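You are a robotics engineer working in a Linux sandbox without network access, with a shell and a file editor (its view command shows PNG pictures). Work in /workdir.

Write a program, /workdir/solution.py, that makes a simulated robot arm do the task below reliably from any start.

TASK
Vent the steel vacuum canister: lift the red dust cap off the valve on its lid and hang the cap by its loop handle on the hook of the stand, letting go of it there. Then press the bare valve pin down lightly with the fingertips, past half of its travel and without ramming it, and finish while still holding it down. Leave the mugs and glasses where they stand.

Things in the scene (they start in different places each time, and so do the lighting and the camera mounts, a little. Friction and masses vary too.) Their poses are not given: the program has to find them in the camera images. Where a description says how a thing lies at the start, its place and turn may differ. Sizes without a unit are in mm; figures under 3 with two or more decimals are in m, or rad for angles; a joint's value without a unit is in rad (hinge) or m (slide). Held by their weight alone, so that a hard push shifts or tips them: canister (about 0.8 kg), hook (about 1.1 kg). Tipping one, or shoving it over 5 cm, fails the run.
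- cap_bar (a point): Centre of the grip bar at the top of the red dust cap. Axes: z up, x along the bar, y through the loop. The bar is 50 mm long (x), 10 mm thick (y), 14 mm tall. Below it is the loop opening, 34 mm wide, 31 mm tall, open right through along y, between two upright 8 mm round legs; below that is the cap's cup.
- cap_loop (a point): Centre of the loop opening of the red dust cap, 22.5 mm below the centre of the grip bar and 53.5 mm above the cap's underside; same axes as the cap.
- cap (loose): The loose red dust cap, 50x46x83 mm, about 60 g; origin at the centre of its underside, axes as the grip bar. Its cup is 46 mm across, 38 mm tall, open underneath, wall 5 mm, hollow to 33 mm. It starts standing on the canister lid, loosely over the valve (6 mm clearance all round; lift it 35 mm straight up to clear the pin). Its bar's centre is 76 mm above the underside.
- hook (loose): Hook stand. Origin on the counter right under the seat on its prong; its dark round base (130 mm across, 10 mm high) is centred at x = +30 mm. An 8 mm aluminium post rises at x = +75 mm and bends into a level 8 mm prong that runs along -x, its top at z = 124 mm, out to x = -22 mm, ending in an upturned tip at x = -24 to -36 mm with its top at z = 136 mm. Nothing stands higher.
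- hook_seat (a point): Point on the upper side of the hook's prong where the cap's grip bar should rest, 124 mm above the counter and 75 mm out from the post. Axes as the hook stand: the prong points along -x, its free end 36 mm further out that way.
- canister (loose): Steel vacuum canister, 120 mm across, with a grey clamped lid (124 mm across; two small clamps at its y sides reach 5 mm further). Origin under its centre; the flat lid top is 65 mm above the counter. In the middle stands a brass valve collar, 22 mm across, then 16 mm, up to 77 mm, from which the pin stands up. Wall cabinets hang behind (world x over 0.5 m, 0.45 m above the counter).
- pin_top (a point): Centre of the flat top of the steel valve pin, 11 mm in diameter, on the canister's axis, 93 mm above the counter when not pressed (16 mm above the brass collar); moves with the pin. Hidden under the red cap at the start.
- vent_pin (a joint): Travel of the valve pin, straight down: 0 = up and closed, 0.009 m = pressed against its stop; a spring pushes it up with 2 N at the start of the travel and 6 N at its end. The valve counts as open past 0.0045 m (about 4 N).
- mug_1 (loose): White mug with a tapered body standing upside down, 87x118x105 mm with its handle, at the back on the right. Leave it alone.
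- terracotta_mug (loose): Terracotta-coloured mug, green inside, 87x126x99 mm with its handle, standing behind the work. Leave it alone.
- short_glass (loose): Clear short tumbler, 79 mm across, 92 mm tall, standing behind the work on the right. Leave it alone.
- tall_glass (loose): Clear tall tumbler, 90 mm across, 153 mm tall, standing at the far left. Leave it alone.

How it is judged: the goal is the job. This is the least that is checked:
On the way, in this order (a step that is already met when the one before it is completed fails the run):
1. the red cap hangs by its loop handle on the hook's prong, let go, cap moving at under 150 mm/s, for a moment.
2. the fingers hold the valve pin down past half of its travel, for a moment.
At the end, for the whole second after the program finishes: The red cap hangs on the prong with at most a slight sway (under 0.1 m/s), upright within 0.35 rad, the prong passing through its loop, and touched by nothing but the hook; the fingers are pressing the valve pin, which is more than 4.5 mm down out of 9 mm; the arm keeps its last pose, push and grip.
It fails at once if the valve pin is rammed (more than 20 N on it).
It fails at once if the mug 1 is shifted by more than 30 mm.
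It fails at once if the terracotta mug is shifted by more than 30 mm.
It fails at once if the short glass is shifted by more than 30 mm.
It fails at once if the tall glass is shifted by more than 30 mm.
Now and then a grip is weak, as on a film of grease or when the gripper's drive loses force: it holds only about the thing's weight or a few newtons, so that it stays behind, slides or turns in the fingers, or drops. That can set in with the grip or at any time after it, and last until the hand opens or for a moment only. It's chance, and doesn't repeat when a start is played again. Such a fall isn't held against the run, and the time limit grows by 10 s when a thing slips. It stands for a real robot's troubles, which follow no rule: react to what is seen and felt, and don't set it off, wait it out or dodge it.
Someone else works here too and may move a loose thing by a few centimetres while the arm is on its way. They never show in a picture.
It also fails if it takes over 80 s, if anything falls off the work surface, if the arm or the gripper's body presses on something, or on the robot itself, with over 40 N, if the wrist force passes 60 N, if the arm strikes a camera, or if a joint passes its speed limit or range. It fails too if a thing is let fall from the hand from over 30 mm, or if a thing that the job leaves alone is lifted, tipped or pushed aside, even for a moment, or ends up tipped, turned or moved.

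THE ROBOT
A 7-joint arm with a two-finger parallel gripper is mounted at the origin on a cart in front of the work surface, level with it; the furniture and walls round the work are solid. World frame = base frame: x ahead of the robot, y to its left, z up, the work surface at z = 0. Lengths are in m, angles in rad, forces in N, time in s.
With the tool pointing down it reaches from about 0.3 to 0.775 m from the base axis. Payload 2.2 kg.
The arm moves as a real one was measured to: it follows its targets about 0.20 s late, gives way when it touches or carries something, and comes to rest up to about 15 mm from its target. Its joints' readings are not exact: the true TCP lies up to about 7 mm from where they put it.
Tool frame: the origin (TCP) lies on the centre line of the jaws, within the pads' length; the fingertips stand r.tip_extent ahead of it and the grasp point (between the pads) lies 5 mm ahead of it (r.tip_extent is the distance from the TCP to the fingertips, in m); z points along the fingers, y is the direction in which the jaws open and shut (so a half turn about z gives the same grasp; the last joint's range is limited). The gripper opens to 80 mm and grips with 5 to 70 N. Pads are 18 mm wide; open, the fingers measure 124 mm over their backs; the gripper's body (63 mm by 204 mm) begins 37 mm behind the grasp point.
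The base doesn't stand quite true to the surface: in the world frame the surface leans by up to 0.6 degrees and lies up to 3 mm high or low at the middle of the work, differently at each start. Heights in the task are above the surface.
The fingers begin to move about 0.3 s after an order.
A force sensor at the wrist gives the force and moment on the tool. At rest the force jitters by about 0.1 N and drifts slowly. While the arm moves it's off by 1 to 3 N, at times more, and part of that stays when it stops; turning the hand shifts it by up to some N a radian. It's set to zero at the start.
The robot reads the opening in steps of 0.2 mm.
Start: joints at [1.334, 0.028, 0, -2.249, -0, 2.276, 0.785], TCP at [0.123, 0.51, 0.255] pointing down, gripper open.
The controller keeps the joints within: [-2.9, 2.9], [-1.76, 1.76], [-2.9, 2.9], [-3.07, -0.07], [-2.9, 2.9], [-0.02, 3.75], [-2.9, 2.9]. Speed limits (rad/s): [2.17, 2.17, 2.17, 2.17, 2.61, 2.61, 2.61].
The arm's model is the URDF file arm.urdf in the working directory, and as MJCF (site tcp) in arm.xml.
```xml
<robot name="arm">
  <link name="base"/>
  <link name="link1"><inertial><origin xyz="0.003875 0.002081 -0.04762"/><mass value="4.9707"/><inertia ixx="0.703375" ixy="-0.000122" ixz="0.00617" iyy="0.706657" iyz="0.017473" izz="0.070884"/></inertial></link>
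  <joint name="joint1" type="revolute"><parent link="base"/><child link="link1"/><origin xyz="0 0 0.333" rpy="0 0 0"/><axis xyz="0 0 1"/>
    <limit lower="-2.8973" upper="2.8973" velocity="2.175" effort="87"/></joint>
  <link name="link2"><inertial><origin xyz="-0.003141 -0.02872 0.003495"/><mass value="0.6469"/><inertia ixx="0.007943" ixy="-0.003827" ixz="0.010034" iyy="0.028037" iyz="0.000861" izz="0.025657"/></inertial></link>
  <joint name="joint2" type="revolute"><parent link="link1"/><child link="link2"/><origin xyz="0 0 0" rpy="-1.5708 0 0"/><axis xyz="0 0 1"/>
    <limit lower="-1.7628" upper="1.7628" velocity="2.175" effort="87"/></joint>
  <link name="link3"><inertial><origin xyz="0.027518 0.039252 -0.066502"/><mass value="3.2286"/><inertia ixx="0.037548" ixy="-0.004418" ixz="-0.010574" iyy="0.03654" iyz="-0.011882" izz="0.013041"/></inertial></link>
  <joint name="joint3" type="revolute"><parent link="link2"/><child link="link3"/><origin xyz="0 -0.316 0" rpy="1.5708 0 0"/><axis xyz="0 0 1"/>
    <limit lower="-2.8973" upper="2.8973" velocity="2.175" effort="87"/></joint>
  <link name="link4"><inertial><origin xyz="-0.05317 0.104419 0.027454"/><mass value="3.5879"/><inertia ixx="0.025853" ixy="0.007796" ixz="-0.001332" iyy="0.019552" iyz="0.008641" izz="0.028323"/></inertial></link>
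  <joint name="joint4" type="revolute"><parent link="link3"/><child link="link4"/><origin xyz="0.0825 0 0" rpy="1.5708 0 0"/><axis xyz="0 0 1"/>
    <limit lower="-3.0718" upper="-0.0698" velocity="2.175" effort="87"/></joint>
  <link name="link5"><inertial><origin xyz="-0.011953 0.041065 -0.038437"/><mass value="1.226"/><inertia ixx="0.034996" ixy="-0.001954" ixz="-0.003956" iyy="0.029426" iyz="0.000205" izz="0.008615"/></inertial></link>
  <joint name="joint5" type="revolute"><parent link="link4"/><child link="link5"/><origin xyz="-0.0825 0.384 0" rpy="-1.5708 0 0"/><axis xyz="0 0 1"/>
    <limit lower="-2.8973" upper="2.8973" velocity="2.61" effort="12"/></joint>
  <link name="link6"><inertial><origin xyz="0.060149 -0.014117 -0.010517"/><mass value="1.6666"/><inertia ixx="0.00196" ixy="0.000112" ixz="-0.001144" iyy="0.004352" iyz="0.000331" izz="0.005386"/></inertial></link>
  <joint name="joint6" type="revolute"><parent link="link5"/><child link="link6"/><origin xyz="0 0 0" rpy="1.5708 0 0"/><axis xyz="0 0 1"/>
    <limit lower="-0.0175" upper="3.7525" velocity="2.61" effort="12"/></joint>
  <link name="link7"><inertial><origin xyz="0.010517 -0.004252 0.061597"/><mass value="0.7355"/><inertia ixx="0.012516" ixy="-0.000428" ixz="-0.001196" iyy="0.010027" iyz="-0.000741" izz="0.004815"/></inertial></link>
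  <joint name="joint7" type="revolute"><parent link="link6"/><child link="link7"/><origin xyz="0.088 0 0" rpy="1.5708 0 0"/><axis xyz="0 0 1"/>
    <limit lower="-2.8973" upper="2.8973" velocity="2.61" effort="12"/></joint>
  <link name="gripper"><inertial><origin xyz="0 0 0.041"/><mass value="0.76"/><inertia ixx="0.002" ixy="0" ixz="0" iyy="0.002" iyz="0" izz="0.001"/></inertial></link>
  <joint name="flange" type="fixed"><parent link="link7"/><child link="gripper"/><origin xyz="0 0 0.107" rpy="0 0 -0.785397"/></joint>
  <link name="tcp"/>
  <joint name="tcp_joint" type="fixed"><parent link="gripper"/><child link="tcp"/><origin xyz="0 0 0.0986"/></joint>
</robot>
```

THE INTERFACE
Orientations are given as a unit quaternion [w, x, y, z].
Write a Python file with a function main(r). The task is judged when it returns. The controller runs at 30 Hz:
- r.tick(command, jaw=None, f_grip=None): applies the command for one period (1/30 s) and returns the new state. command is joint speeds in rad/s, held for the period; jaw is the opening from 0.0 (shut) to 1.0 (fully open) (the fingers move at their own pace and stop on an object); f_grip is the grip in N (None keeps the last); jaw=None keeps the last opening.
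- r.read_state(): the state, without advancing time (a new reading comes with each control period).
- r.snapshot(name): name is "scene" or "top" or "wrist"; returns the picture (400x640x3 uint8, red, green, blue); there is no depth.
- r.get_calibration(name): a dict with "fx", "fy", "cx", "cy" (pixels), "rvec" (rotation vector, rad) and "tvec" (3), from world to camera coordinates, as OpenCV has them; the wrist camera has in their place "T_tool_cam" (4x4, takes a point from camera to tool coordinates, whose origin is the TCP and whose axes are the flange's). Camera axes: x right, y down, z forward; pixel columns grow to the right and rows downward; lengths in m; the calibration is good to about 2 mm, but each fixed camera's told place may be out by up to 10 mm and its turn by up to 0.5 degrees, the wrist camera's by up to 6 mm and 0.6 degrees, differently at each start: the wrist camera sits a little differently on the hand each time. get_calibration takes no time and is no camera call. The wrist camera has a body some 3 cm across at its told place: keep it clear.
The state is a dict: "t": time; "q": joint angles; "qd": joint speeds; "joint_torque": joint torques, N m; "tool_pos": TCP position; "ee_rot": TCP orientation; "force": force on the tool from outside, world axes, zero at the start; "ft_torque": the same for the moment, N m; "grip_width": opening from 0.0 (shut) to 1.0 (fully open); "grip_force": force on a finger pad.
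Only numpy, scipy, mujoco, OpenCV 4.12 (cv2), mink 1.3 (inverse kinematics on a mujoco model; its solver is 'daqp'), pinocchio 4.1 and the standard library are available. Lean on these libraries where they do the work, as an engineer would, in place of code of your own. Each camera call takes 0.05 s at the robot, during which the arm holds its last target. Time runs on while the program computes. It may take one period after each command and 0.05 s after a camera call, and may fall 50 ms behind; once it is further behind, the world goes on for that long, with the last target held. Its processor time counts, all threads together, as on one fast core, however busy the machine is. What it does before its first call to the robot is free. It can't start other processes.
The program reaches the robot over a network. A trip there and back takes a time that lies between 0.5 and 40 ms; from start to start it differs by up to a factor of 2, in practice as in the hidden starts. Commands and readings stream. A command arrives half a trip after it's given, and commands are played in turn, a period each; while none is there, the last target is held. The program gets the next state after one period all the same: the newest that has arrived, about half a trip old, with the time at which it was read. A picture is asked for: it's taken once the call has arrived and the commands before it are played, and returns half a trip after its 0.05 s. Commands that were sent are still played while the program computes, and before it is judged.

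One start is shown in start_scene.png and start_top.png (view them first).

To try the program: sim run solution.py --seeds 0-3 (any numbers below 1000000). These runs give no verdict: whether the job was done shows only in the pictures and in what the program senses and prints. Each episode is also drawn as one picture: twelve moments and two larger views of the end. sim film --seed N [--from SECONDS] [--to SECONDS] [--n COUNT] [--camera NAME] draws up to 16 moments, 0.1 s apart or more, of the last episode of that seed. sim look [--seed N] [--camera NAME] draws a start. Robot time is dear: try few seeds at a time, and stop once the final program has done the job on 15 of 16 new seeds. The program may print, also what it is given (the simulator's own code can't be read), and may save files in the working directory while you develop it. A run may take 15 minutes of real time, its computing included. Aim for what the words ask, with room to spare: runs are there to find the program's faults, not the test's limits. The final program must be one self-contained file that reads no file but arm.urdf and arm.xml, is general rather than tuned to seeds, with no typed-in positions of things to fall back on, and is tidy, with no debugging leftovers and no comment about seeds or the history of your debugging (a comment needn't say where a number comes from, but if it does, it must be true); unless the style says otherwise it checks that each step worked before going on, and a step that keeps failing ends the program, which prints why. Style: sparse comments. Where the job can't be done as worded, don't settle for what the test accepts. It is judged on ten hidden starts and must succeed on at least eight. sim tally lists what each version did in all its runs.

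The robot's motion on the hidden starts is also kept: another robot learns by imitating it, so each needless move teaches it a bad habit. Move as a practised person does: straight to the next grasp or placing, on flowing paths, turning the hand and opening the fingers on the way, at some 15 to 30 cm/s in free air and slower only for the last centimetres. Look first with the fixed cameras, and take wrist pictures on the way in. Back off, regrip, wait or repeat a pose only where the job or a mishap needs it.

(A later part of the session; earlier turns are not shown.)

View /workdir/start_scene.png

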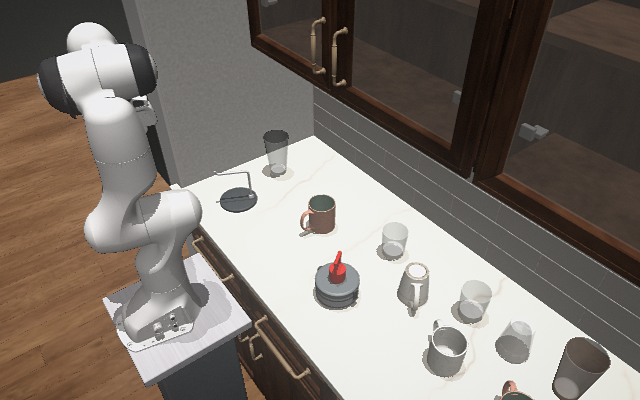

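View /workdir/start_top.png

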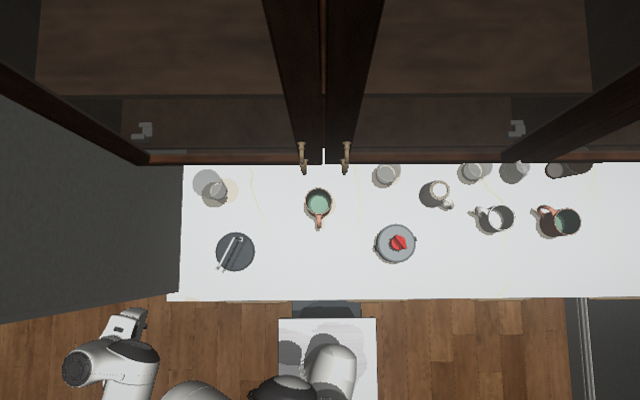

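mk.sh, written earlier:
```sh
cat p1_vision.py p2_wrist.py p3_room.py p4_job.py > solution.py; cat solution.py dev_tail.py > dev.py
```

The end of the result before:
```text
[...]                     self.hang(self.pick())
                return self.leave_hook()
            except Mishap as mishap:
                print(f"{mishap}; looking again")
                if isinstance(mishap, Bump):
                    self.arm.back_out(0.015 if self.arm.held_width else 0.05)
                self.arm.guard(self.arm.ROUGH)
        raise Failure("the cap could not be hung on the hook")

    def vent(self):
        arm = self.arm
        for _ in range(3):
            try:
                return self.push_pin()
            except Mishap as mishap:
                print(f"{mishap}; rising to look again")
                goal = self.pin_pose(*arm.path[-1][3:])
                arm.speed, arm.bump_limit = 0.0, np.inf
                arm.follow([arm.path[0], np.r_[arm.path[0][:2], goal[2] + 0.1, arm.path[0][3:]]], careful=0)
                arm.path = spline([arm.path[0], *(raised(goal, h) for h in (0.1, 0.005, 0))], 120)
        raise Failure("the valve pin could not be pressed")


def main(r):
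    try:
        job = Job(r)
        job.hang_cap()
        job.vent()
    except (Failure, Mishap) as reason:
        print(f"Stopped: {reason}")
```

```bash
cd /workdir && cat mk.sh && cat -n solution.py | sed -n 1,520p
```

```bash
cd /workdir && cat -n solution.py | sed -n 520,1060p
```

```text
cat p1_vision.py p2_wrist.py p3_room.py p4_job.py > solution.py; cat solution.py dev_tail.py > dev.py
(cat dev.py hack.py; echo "LO,HI=${1:-0},${2:-3}") > devh.py
     1	"""Hang the canister's dust cap on the hook, then hold the valve pin down."""
     2	import copy
     3	import itertools
     4	
     5	import cv2
     6	import mink
     7	import mujoco
     8	import numpy as np
     9	from scipy.interpolate import BSpline
    10	
    11	cv2.setNumThreads(1)
    12	DT = 1 / 30
    13	UP = np.array([0.0, 0.0, 1.0])
    14	
    15	LID_Z, PIN_Z, SEAT_Z = 0.065, 0.093, 0.124
    16	BAR_Z, BAR_UNDERSIDE, CUP_RADIUS = 0.076, 0.069, 0.023
    17	
    18	
    19	class Failure(Exception):
    20	    """The job cannot go on."""
    21	
    22	
    23	class Mishap(Exception):
    24	    """A step went wrong and may be tried again."""
    25	
    26	
    27	class Bump(Mishap):
    28	    pass
    29	
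    30	
    31	# ---------------------------------------------------------------- geometry
    32	
    33	def frame(pos=(0, 0, 0), rotvec=(0, 0, 0)):
    34	    T = np.eye(4)
    35	    T[:3, :3] = cv2.Rodrigues(np.array(rotvec, float))[0]
    36	    T[:3, 3] = pos
    37	    return T
    38	
    39	
    40	def apply(T, points):
    41	    return np.asarray(points) @ T[:3, :3].T + T[:3, 3]
    42	
    43	
    44	def heading(T):
    45	    return np.arctan2(T[1, 0], T[0, 0])
    46	
    47	
    48	def wrap(angle, period=2 * np.pi):
    49	    return (angle + period / 2) % period - period / 2
    50	
    51	
    52	def nudge(T, step):
    53	    """Shift a pose along the world's axes and turn it about its own."""
    54	    return frame(step[:3]) @ T @ frame(rotvec=step[3:])
    55	
    56	
    57	def capsule(a, b, radius):
    58	    k = np.arange(60) + 0.5
    59	    z = 1 - k / 30
    60	    ball = 1.03 * radius * np.c_[np.sqrt(1 - z * z) * np.cos(2.4 * k), np.sqrt(1 - z * z) * np.sin(2.4 * k), z]
    61	    return np.vstack([a + ball, b + ball])
    62	
    63	
    64	def lathe(profile, x=0.0, n=48):
    65	    turn = np.linspace(0, 2 * np.pi, n, endpoint=False)
    66	    return np.vstack([np.c_[x + radius * np.cos(turn), radius * np.sin(turn), np.full(n, z)] for radius, z in profile])
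    67	
    68	
    69	def box(centre, half, bevel=0.0):
    70	    corners = np.array(list(itertools.product((-1, 1), repeat=3)))
    71	    return np.vstack([centre + corners * (half - bevel * (1 - axis)) for axis in np.eye(3)])
    72	
    73	
    74	# Convex parts: (vertices, layer, sign). A part hides the outlines of parts on its own
    75	# or a lower layer. sign is 1 if it is darker than its surroundings, 0 if unknown.
    76	CAP = [(lathe([(0.0227, 0), (0.0227, 0.0362), (0.0209, 0.038)], n=32), 0, 1),
    77	       (lathe([(0.0039, 0.036), (0.0039, 0.072)], 0.0214, 12), 0, 1),
    78	       (lathe([(0.0039, 0.036), (0.0039, 0.072)], -0.0214, 12), 0, 1),
    79	       (box((0, 0, BAR_Z), (0.0249, 0.005, 0.007), 0.0021), 0, 1)]
    80	HOOK = [(lathe([(0.0648, 0), (0.0648, 0.0055), (0.0605, 0.01)], 0.03), 0, 1),
    81	        (lathe([(0.004, 0.02), (0.004, 0.112)], 0.075, 12), 1, 0),
    82	        (capsule((0.075, 0, 0.11), (0.066, 0, 0.12), 0.004), 1, 0),
    83	        (capsule((0.066, 0, 0.12), (-0.018, 0, 0.12), 0.004), 1, 0),
    84	        (capsule((-0.0244, 0, 0.1215), (-0.033, 0, 0.1313), 0.004), 1, 0)]
    85	CANISTER = [(lathe([(0.062, 0.057), (0.062, 0.061), (0.059, LID_Z)]), 0, 0),
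    86	            (lathe([(0.011, LID_Z), (0.011, 0.071)], n=24), 1, 0),
    87	            (lathe([(0.0055, 0.077), (0.0055, PIN_Z)], n=16), 1, 0)]
    88	GLASS = [(lathe([(0.028, 0), (0.045, 0.153)], n=32), 0, 1)]
    89	GLASS_RIM = [(lathe([(0.045, 0.153)], n=32), 0, 1)]
    90	
    91	
    92	# ---------------------------------------------------------------- vision
    93	
    94	class View:
    95	    """A picture with its camera's pose; the cap is dark in `unred` (for finding it) and `hue` (for fitting it)."""
    96	
    97	    def __init__(self, image, calibration, pose=None):
    98	        c = calibration
    99	        self.focal, self.centre = np.array([c["fx"], c["fy"]]), np.array([c["cx"], c["cy"]])
   100	        self.place(np.linalg.inv(frame(c["tvec"], c["rvec"])) if pose is None else pose)
   101	        self.image = image
   102	        red, green, blue = (channel.astype(np.float32) for channel in cv2.split(image))
   103	        self.light = cv2.log(red + green + blue + 60)
   104	        self.unred = 1 - np.clip((red - green - 3 * np.abs(green - blue)) / (red + 20), 0, 0.6)
   105	        self.hue = (green - red + 1.5 * (green - blue)) / 100
   106	        self.red = ((self.unred < 0.7) | (self.hue < -0.7)).astype(np.uint8)
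   107	        self.hidden = np.zeros(image.shape[:2], np.uint8)
   108	
   109	    def place(self, pose):
   110	        self.pose, self.inverse = pose, np.linalg.inv(pose)
   111	
   112	    def project(self, points):
   113	        p = apply(self.inverse, points)
   114	        return p[..., :2] / np.maximum(p[..., 2:], 0.01) * self.focal + self.centre
   115	
   116	    def ray(self, pixels):
   117	        d = (np.asarray(pixels) - self.centre) / self.focal
   118	        return d @ self.pose[:3, :2].T + self.pose[:3, 2]
   119	
   120	    def on_plane(self, pixels, z):
   121	        d, eye = self.ray(pixels), self.pose[:3, 3]
   122	        return eye + d * (z - eye[2]) / d[..., 2:]
   123	
   124	    def hide(self, points):
   125	        hull = cv2.convexHull(self.project(points).round().astype(np.int32))
   126	        cv2.fillConvexPoly(self.hidden, hull, 1)
   127	
   128	    def shows(self, pixels):
   129	        return sample(1 - self.hidden, pixels[None], cv2.INTER_NEAREST, cv2.BORDER_CONSTANT)[0] > 0
   130	
   131	
   132	def sample(image, pixels, mode=cv2.INTER_LINEAR, border=cv2.BORDER_REPLICATE):
   133	    return cv2.remap(image, pixels.astype(np.float32), None, mode, borderMode=border)
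   134	
   135	
   136	def outline(view, parts, T, spacing=5.0):
   137	    """Points of a model's outline in its own frame, their outward normals in the picture and their signs."""
   138	    hulls = []
   139	    for vertices, _, _ in parts:
   140	        pixels = view.project(apply(T, vertices))
   141	        order = cv2.convexHull(pixels.astype(np.float32), returnPoints=False)[:, 0]
   142	        corners = pixels[order]
   143	        sides = np.roll(corners, -1, 0) - corners
   144	        lengths = np.linalg.norm(sides, axis=1) + 1e-9
   145	        hulls.append((vertices[order], corners, sides[:, ::-1] * (1, -1) / lengths[:, None], lengths))
   146	    found = []
   147	    for i, (vertices, _, normals, lengths) in enumerate(hulls):
   148	        ends = np.r_[0, np.cumsum(lengths)]
   149	        along = np.linspace(0, ends[-1], int(np.clip(ends[-1] / spacing, 8, 120)), endpoint=False)
   150	        k = np.searchsorted(ends, along, side="right") - 1
   151	        share = ((along - ends[k]) / lengths[k])[:, None]
   152	        points = vertices[k] * (1 - share) + vertices[(k + 1) % len(vertices)] * share
   153	        pixels = view.project(apply(T, points))
   154	        keep = np.ones(len(k), bool)
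   155	        for j, (_, corners, outward, _) in enumerate(hulls):
   156	            if j != i and parts[j][1] >= parts[i][1]:
   157	                keep &= (pixels @ outward.T - (corners * outward).sum(1)).max(1) > -0.3
   158	        found.append((points[keep], normals[k][keep], np.full(keep.sum(), parts[i][2])))
   159	    return [np.concatenate(column) for column in zip(*found)]
   160	
   161	
   162	def slopes(channel, blur, soft=0.03):
   163	    """Gradient directions, fading out where the contrast is under `soft`."""
   164	    smooth = cv2.GaussianBlur(channel, (0, 0), blur)
   165	    gx, gy = (cv2.Sobel(smooth, cv2.CV_32F, *d, scale=blur / 8) for d in ((1, 0), (0, 1)))
   166	    size = cv2.magnitude(gx, gy) + soft
   167	    return cv2.merge([gx / size, gy / size])
   168	
   169	
   170	def agreement(view, field, edges, T, shifts):
   171	    """How well the outline lies on the picture's edges, for each shift of the pose."""
   172	    points, normals, signs = edges
   173	    pixels = view.project(apply(T, points) + shifts[:, None])
   174	    g = sample(field, pixels, border=cv2.BORDER_CONSTANT)
   175	    across = g[..., 0] * normals[:, 0] + g[..., 1] * normals[:, 1]
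   176	    return (np.abs(across) * np.where(signs > 0, across, np.abs(across))).mean(1)
   177	
   178	
   179	def grid(xs, ys, zs=(0.0,)):
   180	    return np.stack(np.meshgrid(xs, ys, zs, indexing="ij"), -1).reshape(-1, 3)
   181	
   182	
   183	def square(reach, step):
   184	    offsets = np.arange(-reach, reach + step / 2, step)
   185	    return grid(offsets, offsets)
   186	
   187	
   188	def search(view, field, parts, poses, shifts, spacing=5.0):
   189	    """The best of the poses, each tried at all shifts, and its score."""
   190	    best = (-np.inf, None)
   191	    for T in poses:
   192	        score = agreement(view, field, outline(view, parts, T, spacing), T, shifts)
   193	        if score.max() > best[0]:
   194	            best = (score.max(), frame(shifts[score.argmax()]) @ T)
   195	    return best[1], best[0]
   196	
   197	
   198	def edge_offsets(channel, pixels, normals, signs, reach):
   199	    """Distance along each normal to the likeliest edge, and whether there is one."""
   200	    steps = np.arange(-reach - 2, reach + 3.0)
   201	    line = pixels[:, None] + steps[:, None] * normals[:, None]
   202	    side = normals[:, None, ::-1] * (1, -1)
   203	    profile = sum(sample(channel, line + k * side) for k in (-1, 0, 1)) / 3
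   204	    rise = profile[:, 2:] - profile[:, :-2]
   205	    rise = np.where(signs[:, None] > 0, rise, np.abs(rise))
   206	    left, mid, right = rise[:, :-2], rise[:, 1:-1], rise[:, 2:]
   207	    at = steps[2:-2]
   208	    merit = np.sqrt(mid.clip(0)) * ((mid >= left) & (mid > right)) * np.exp(-(at / reach) ** 2)
   209	    pick = np.arange(len(pixels)), merit.argmax(1)
   210	    fine = (right[pick] - left[pick]) / (2 * (2 * mid[pick] - left[pick] - right[pick]).clip(1e-6))
   211	    return at[pick[1]] + fine.clip(-0.5, 0.5), (merit[pick] > 0) & (mid[pick] > 0.05)
   212	
   213	
   214	def refine(view, channel, edges_at, T, spread, reaches=(10, 6, 4, 3, 2)):
   215	    """Pull an outline onto the picture's edges. `spread` is how far each of the pose's six
   216	    coordinates may be out. Returns the pose and the share of the visible outline that fits."""
   217	    spread, moved, fit = np.array(spread, float), np.zeros(6), 0.0
   218	    for reach in reaches:
   219	        pose = nudge(T, moved * spread)
   220	        points, normals, signs = edges_at(pose)
   221	        pixels = view.project(apply(pose, points))
   222	        seen = view.shows(pixels)
   223	        if seen.sum() < 12:
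   224	            return T, 0.0
   225	        points, normals, signs, pixels = points[seen], normals[seen], signs[seen], pixels[seen]
   226	        offset, found = edge_offsets(channel, pixels, normals, signs, reach)
   227	        J = np.stack([((view.project(apply(nudge(pose, 0.01 * d), points)) - pixels) * normals).sum(1) * 100
   228	                      for d in np.diag(spread)], 1)
   229	        step = np.zeros(6)
   230	        for _ in range(4):
   231	            weight = 0.3 * found / (1 + ((offset - J @ step) / (0.3 * reach)) ** 2)
   232	            step = np.linalg.solve(J.T * weight @ J + np.eye(6), J.T * weight @ offset - moved)
   233	        moved += step
   234	        fit = np.mean(found & (np.abs(offset - J @ step) < 1.2))
   235	    return nudge(T, moved * spread), fit
   236	
   237	
   238	def fit_model(view, channel, parts, T, spread, spacing=5.0, **options):
   239	    return refine(view, channel, lambda pose: outline(view, parts, pose, spacing), T, spread, **options)
   240	
   241	
   242	def red_blob(view):
   243	    """Centre of the largest red patch and its mask, or None."""
   244	    joined = cv2.morphologyEx(view.red, cv2.MORPH_CLOSE, np.ones((3, 3), np.uint8))
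   245	    count, labels, stats, centres = cv2.connectedComponentsWithStats(joined)
   246	    if count < 2 or stats[1:, cv2.CC_STAT_AREA].max() < 60:
   247	        return None
   248	    k = 1 + stats[1:, cv2.CC_STAT_AREA].argmax()
   249	    return centres[k], (labels == k).astype(np.uint8)
   250	
   251	
   252	def turned(T, angles, about=(0, 0, 0)):
   253	    return [T @ frame(about) @ frame(rotvec=a * UP) @ frame(-np.array(about)) for a in angles]
   254	
   255	
   256	def cap_from_afar(views, z):
   257	    """The upright cap standing at height z, from the fixed cameras."""
   258	    yaws = np.radians(np.arange(-90, 90, 6))
   259	    results = []
   260	    for view in views:
   261	        blob = red_blob(view)
   262	        if blob is not None:
   263	            foot = frame(view.on_plane(blob[0], z + 0.038) - 0.038 * UP)
   264	            field = slopes(view.unred, 0.7, 0.1)
   265	            results.append([search(view, field, CAP, [T], square(0.012, 0.002), 1.5) for T in turned(foot, yaws)])
   266	    if not results:
   267	        raise Failure("the red cap is not in sight")
   268	    best = np.argmax(sum(np.array([score for _, score in row]) for row in results))
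   269	    return frame(np.mean([row[best][0][:3, 3] for row in results], 0), yaws[best] * UP)
   270	
   271	
   272	def overlap(view, mask, T):
   273	    """Share of agreement between the cap's silhouette and a mask, and the silhouette's moments."""
   274	    drawn = np.zeros_like(mask)
   275	    for vertices, _, _ in CAP:
   276	        cv2.fillConvexPoly(drawn, cv2.convexHull(view.project(apply(T, vertices)).round().astype(np.int32)), 1)
   277	    drawn &= 1 - view.hidden
   278	    return cv2.countNonZero(drawn & mask) / cv2.countNonZero(drawn | mask), cv2.moments(drawn, True)
   279	
   280	
   281	def cap_in_any_pose(view):
   282	    """The cap standing, perched aslant or lying, from one close picture; None if nothing fits."""
   283	    blob = red_blob(view)
   284	    if blob is None:
   285	        return None
   286	    mask = view.red & cv2.dilate(blob[1], np.ones((81, 81), np.uint8)) & (1 - view.hidden)
   287	    if not mask.any():
   288	        return None
   289	    eye, area, centre = view.pose[:3, 3], cv2.countNonZero(mask), np.argwhere(mask).mean(0)[::-1]
   290	    rests = [(0, 0)] + [(0.5, roll) for roll in (0, 0.8, 1.6, 2.4)] + [(1.95, np.pi / 2)]
   291	    rests += [(np.pi / 2, np.pi / 2 + roll) for roll in (-1, -0.5, 0, 0.5, 1)]
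   292	    candidates = []
   293	    for (tilt, roll), yaw in itertools.product(rests, np.radians(np.arange(0, 360, 20))):
   294	        turn = frame(rotvec=yaw * UP) @ frame(rotvec=(0, tilt, 0)) @ frame(rotvec=roll * UP) @ frame(-0.035 * UP)
   295	        depth, pixel = 0.22, centre
   296	        for _ in range(3):
   297	            T = frame(eye + depth * view.ray(pixel)) @ turn
   298	            score, moments = overlap(view, mask, T)
   299	            if moments["m00"] > 0:
   300	                scale = np.sqrt(moments["m00"] / area)
   301	                offset = np.array([moments["m10"], moments["m01"]]) / moments["m00"] - pixel
   302	                depth, pixel = depth * scale, centre - offset / scale
   303	        candidates.append((score, T))
   304	    fits = [fit_model(view, view.hue, CAP, T, (0.01, 0.01, 0.015, 0.1, 0.1, 0.3))[0]
   305	            for _, T in sorted(candidates, key=lambda candidate: -candidate[0])[:8]]
   306	    scores = [overlap(view, mask, T)[0] for T in fits]
   307	    return fits[np.argmax(scores)] if max(scores, default=0) > 0.7 else None
   308	
   309	
   310	def counter_edges(top):
   311	    """x of the counter's front edge and y of the wall at its left end."""
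   312	    xs, ys = np.arange(0.1, 0.6, 0.002), np.arange(-0.4, 0.7, 0.002)
   313	    plan = sample(top.light, top.project(grid(xs, ys)).reshape(len(xs), len(ys), 2))
   314	    front = xs[np.median(plan[2:] - plan[:-2], 1).argmax() + 1]
   315	    behind = plan[xs > front + 0.05]
   316	    return front, ys[np.median(behind[:, :-2] - behind[:, 2:], 0).argmax() + 1]
   317	
   318	
   319	def hook_from_afar(top, scene, places):
   320	    T, score = search(top, slopes(top.light, 1.2, 0.15), HOOK[:1], [frame((-0.03, 0, 0) + places.mean(0))],
   321	                      places - places.mean(0), 3.0)
   322	    if score < 0.2:
   323	        raise Failure("the hook stand is not in sight")
   324	    yaws = np.radians(np.arange(-180, 180, 4))
   325	    scores, bases = 0, []
   326	    for view, slack in ((top, 0.006), (scene, 0.036)):
   327	        field = slopes(view.light, 0.8)
   328	        base, _ = search(view, slopes(view.light, 1.0, 0.15), HOOK[:1], [T], square(slack, 0.002), 3.0)
   329	        bases.append(base[:3, 3])
   330	        scores = scores + np.array([search(view, field, HOOK[1:], [P], square(0.002, 0.002), 3.0)[1]
   331	                                    for P in turned(base, yaws, (0.03, 0, 0))])
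   332	    return turned(frame(np.mean(bases, 0)), [yaws[scores.argmax()]], (0.03, 0, 0))[0]
   333	
   334	
   335	def glass_from_afar(top, scene, xs, ys, taken):
   336	    """Foot of the tall glass, the only bystander that reaches up to the hand."""
   337	    places = grid(xs, ys)
   338	    middle = frame(places.mean(0))
   339	    from_top, from_side = (agreement(view, slopes(view.light, 0.9, 0.015), outline(view, parts, middle, 3.0),
   340	                                     middle, places - places.mean(0)).astype(np.float32)
   341	                           for view, parts in ((top, GLASS_RIM), (scene, GLASS)))
   342	    tint = np.log((top.image[..., 0] + np.float32(20)) / (top.image[..., 1] + np.float32(20)))
   343	    rims = top.project(places + 0.153 * UP)[None]
   344	    from_top -= 4 * sample(cv2.blur(np.abs(tint - np.median(sample(tint, rims))), (19, 19)), rims)[0]
   345	    for spot in taken:
   346	        from_top -= np.linalg.norm((places - spot)[:, :2], axis=1) < 0.09
   347	    slack = cv2.dilate(from_side.reshape(len(xs), len(ys)), np.ones((13, 13), np.uint8)).ravel()
   348	    above = places[(from_top + slack).argmax()]
   349	    near = np.abs(places - above).max(1) < 0.026
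   350	    return (above + places[near][from_side[near].argmax()]) / 2
   351	
   352	
   353	# Edges of a pad as the wrist camera sees them (tool frame, y from the pad's face).
   354	PAD_EDGES = np.array([[(0.0094, 0.0015, 0.0073), (0.0094, 0.0072, 0.0073)],
   355	                      [(0.0094, 0.0088, 0.0058), (0.0094, 0.0088, -0.0046)],
   356	                      [(0.0077, 0.0078, -0.0061), (0.001, 0.0078, -0.0061)]])
   357	
   358	
   359	def wrist_mount(image, calibration, opening):
   360	    """The wrist camera's pose on the hand, corrected until the black pads appear where they are."""
   361	    view = View(image, calibration, calibration["T_tool_cam"])
   362	    points, normals = [], []
   363	    for side in (1, -1):
   364	        for ends in (PAD_EDGES + (0, opening / 2, 0)) * (1, side, 1):
   365	            du, dv = np.diff(view.project(ends), axis=0)[0]
   366	            points.append(np.linspace(*ends, 10))
   367	            normals.append(np.tile(side * np.array([dv, -du]) / np.hypot(du, dv), (10, 1)))
   368	    edges = np.vstack(points), np.vstack(normals), np.ones(60)
   369	    offsets = np.arange(-0.009, 0.0091, 0.001)
   370	    shifts = grid(offsets, offsets, offsets)
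   371	    score = agreement(view, slopes(view.light, 1.5, 0.05), edges, np.eye(4), shifts)
   372	    score -= 0.3 * sample(view.light, view.project(edges[0] + shifts[:, None]) - 3 * edges[1]).mean(1)
   373	    error, fit = refine(view, view.light, lambda _: edges, frame(shifts[score.argmax()]),
   374	                        (0.004, 0.004, 0.004, 0, 0, 0.01), (4, 3, 2, 2))
   375	    if fit < 0.5:
   376	        raise Failure("the wrist camera does not show the finger pads")
   377	    return np.linalg.inv(error) @ view.pose
   378	
   379	
   380	# ---------------------------------------------------------------- planning
   381	# A hand pose is (x, y, z, yaw, lean): the TCP, the heading of the camera's side of the hand,
   382	# and the tilt about the jaws' axis, positive when it raises the camera's side.
   383	
   384	METRIC = np.array([1, 1, 1, 0.17, 0.22])
   385	HAND = np.array([(x, y, -0.044, 0.012) for x in (-0.02, 0.02) for y in np.linspace(-0.09, 0.09, 9)]
   386	                + [(0, y, -0.08, 0.026) for y in (-0.078, 0.078)]
   387	                + [(0, 0, z, 0.055) for z in (-0.15, -0.22)])
   388	
   389	
   390	def hand_frames(poses):
   391	    poses = np.asarray(poses)
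   392	    (cy, cl), (sy, sl) = (np.moveaxis(f(poses[..., 3:]), -1, 0) for f in (np.cos, np.sin))
   393	    T = np.zeros(poses.shape[:-1] + (4, 4))
   394	    T[..., :3, 0] = np.stack([cy * cl, sy * cl, sl], -1)
   395	    T[..., :2, 1] = np.stack([sy, -cy], -1)
   396	    T[..., :3, 2] = np.stack([cy * sl, sy * sl, -cl], -1)
   397	    T[..., :3, 3] = poses[..., :3]
   398	    T[..., 3, 3] = 1
   399	    return T
   400	
   401	
   402	def hand_pose(T, near_yaw):
   403	    yaw = near_yaw + wrap(np.arctan2(T[0, 1], -T[1, 1]) - near_yaw)
   404	    return np.r_[T[:3, 3], yaw, np.arctan2(T[2, 0], -T[2, 2])]
   405	
   406	
   407	def raised(pose, height):
   408	    return pose + (0, 0, height, 0, 0)
   409	
   410	
   411	def backed(pose, distance):
   412	    return pose - np.r_[distance * hand_frames(pose)[:3, 2], 0, 0]
   413	
   414	
   415	def spline(controls, n):
   416	    count = np.shape(controls)[-2]
   417	    degree = min(2, count - 1)
   418	    knots = np.r_[np.zeros(degree), np.linspace(0, 1, count - degree + 1), np.ones(degree)]
   419	    return BSpline.design_matrix(np.linspace(0, 1, n), knots, degree).toarray() @ np.asarray(controls)
   420	
   421	
   422	class Room:
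   423	    """What the hand has to keep clear of."""
   424	    CELL, CORNER = 0.005, np.array([0.0, -0.8])
   425	
   426	    def __init__(self, top, scene):
   427	        self.front, self.wall = counter_edges(top)
   428	        self.cap = cap_from_afar((top, scene), LID_Z)
   429	        self.canister = frame(self.cap[:3, 3] - LID_Z * UP)
   430	        places = grid(np.arange(self.front + 0.04, 0.62, 0.005), np.arange(-0.5, self.wall - 0.04, 0.005))
   431	        self.hook = hook_from_afar(top, scene, places[np.linalg.norm(places - self.canister[:3, 3], axis=1) > 0.1])
   432	        known = [self.canister[:3, 3], apply(self.hook, (0.03, 0, 0))]
   433	        self.glass = glass_from_afar(top, scene, np.arange(self.front + 0.1, 0.7, 0.004),
   434	                                     np.arange(0.0, self.wall - 0.03, 0.004), known)
   435	        self.clutter = self.clutter_map((top, scene), known + [self.glass])
   436	
   437	    def clutter_map(self, views, known):
   438	        """Distance to the mugs and short glasses: places that both cameras see covered at mug height.
   439	        Long shadows can count too."""
   440	        cells = (grid(np.arange(160), np.arange(280)) * self.CELL + np.r_[self.CORNER, 0]).reshape(160, 280, 3)
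   441	        covered = (cells[..., 0] > self.front + 0.08) & (cells[..., 1] < self.wall - 0.05)
   442	        counter = covered & (cells[..., 0] < 0.6) & (cells[..., 1] > -0.5)
   443	        for view, z in itertools.product(views, (0.04, 0.08)):
   444	            light = sample(view.light, view.project(cells + z * UP))
   445	            dark = light < np.median(light[counter]) - 0.13
   446	            covered &= cv2.dilate(dark.astype(np.uint8), np.ones((3, 3), np.uint8)) > 0
   447	        for spot in known:
   448	            covered &= np.linalg.norm(cells - spot, axis=2) > 0.1
   449	        covered = cv2.morphologyEx(covered.astype(np.uint8), cv2.MORPH_OPEN, np.ones((4, 4), np.uint8))
   450	        return cv2.distanceTransform(1 - covered, cv2.DIST_L2, 5) * self.CELL
   451	
   452	    def clearance(self, poses, spheres, slack=0.0, clutter_top=0.105):
   453	        """Least gap round the hand's spheres; `slack` is added for the things that it works on."""
   454	        T = hand_frames(poses)
   455	        x, y, z = np.moveaxis(T[..., :3, :3] @ spheres[:, :3].T + T[..., :3, 3:], -2, 0)
   456	
   457	        def outside(a, b):
   458	            return np.sqrt(np.maximum(a, 0) ** 2 + np.maximum(b, 0) ** 2) + np.minimum(np.maximum(a, b), 0)
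   459	
   460	        def column(centre, radius, top):
   461	            return outside(np.sqrt((x - centre[0]) ** 2 + (y - centre[1]) ** 2) - radius, z - top)
   462	
   463	        seat, prong = self.hook[:2, 3], self.hook[:2, 0]
   464	        along = ((x - seat[0]) * prong[0] + (y - seat[1]) * prong[1]).clip(-0.033, 0.075)
   465	        cells = np.stack([y - self.CORNER[1], x - self.CORNER[0]], -1) / self.CELL
   466	        gaps = [outside(self.front + 0.02 - x, self.wall - y), outside(0.5 - x, 0.45 - z) + 0.04, z + 0.025,
   467	                outside(sample(self.clutter, cells.reshape(-1, len(spheres), 2)).reshape(x.shape), z - clutter_top),
   468	                column(self.glass, 0.047, 0.153),
   469	                column(self.canister[:2, 3], 0.065, LID_Z) + slack,
   470	                column(self.canister[:2, 3], 0.008, PIN_Z) + 2 * slack,
   471	                column(seat + 0.03 * prong, 0.065, 0.01) + slack,
   472	                column((seat[0] + along * prong[0], seat[1] + along * prong[1]), 0.005, 0.136) + slack]
   473	        return (np.min(gaps, 0) - spheres[:, 3]).min(-1)
   474	
   475	    def risk(self, poses, spheres):
   476	        """A cost in metres of detour for being near things, the robot's base or the last joint's limits."""
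   477	        poses = np.asarray(poses)
   478	        twist = poses[..., 3] - np.arctan2(poses[..., 1], poses[..., 0])
   479	        cramped = np.maximum(0.35 - np.hypot(poses[..., 0], poses[..., 1]), 0)
   480	        return (np.maximum(1 - self.clearance(poses, spheres, 0.015) / 0.04, 0) ** 3 + (cramped / 0.06) ** 2
   481	                + 20 * np.maximum(np.abs(twist - 0.785) - 2.7, 0))
   482	
   483	    def route(self, leave, arrive, spheres):
   484	        """A smooth path that starts and ends along the given control poses and swerves as little as it can."""
   485	        a, b = leave[-1], arrive[0]
   486	        side = np.r_[(b - a)[1], -(b - a)[0], 0, 0, 0] / max(np.linalg.norm((b - a)[:2]), 1e-6)
   487	        options = np.array([[*leave, raised(a + share * (b - a) + swerve * side, hump), raised(b, lift), *arrive[1:]]
   488	                            for share, swerve, (hump, lift) in itertools.product(
   489	                                (0.2, 0.5, 0.8), (0, -0.05, 0.05, -0.1, 0.1, -0.17, 0.17),
   490	                                ((0, 0), (0.04, 0), (0.06, 0.05)))])
   491	        paths = spline(options, 5 * len(options[0]))
   492	        steps = np.linalg.norm(np.diff(paths[..., :3], axis=1), axis=2)
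   493	        pace = np.linalg.norm(np.diff(paths * METRIC, axis=1), axis=2).sum(1)
   494	        cost = pace + 12 * (self.risk(paths[:, 1:], spheres) * steps).sum(1)
   495	        return spline(options[cost.argmin()], 240)
   496	
   497	
   498	# ---------------------------------------------------------------- arm
   499	
   500	class Arm:
   501	    """Follows paths of hand poses, making up for the joints' lag and friction."""
   502	    # Impedance model fitted to the arm's free motion; only the ratios matter.
   503	    STIFFNESS, TOOL_STIFFNESS = np.array([71, 54, 57, 61, 110, 48, 30]), np.repeat([380, 36], 3)
   504	    DAMPING, TOOL_DAMPING = np.array([8.5, 11.4, 1, 11.8, 9, 3.9, 3.3]), np.repeat([19, 3.9], 3)
   505	    FRICTION, DELAY = np.array([0.83, 0.96, 0.8, 1.34, 2.8, 1.2, 1.0]), 0.11
   506	    FAST, SLOW, ACCELERATION = 0.27, 0.08, 0.7
   507	    GRIP, ROUGH = 30.0, 14.0
   508	
   509	    def __init__(self, r):
   510	        self.r = r
   511	        self.model = mujoco.MjModel.from_xml_path("arm.xml")
   512	        self.plan, self.probe = mink.Configuration(self.model), mink.Configuration(self.model)
   513	        self.task = mink.FrameTask("tcp", "site", position_cost=1.0, orientation_cost=0.3)
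   514	        self.posture = mink.PostureTask(self.model, cost=[0, 0, 0.5, 0, 0, 0, 0])
   515	        self.posture.set_target(np.zeros(7))
   516	        self.limits = [mink.ConfigurationLimit(self.model, min_distance_from_limits=0.06),
   517	                       mink.VelocityLimit(self.model, {f"joint{k}": 1.6 for k in range(1, 8)})]
   518	        self.state = r.read_state()
   519	        self.target = self.state["q"].copy()
   520	        self.plan.update(self.target)
```

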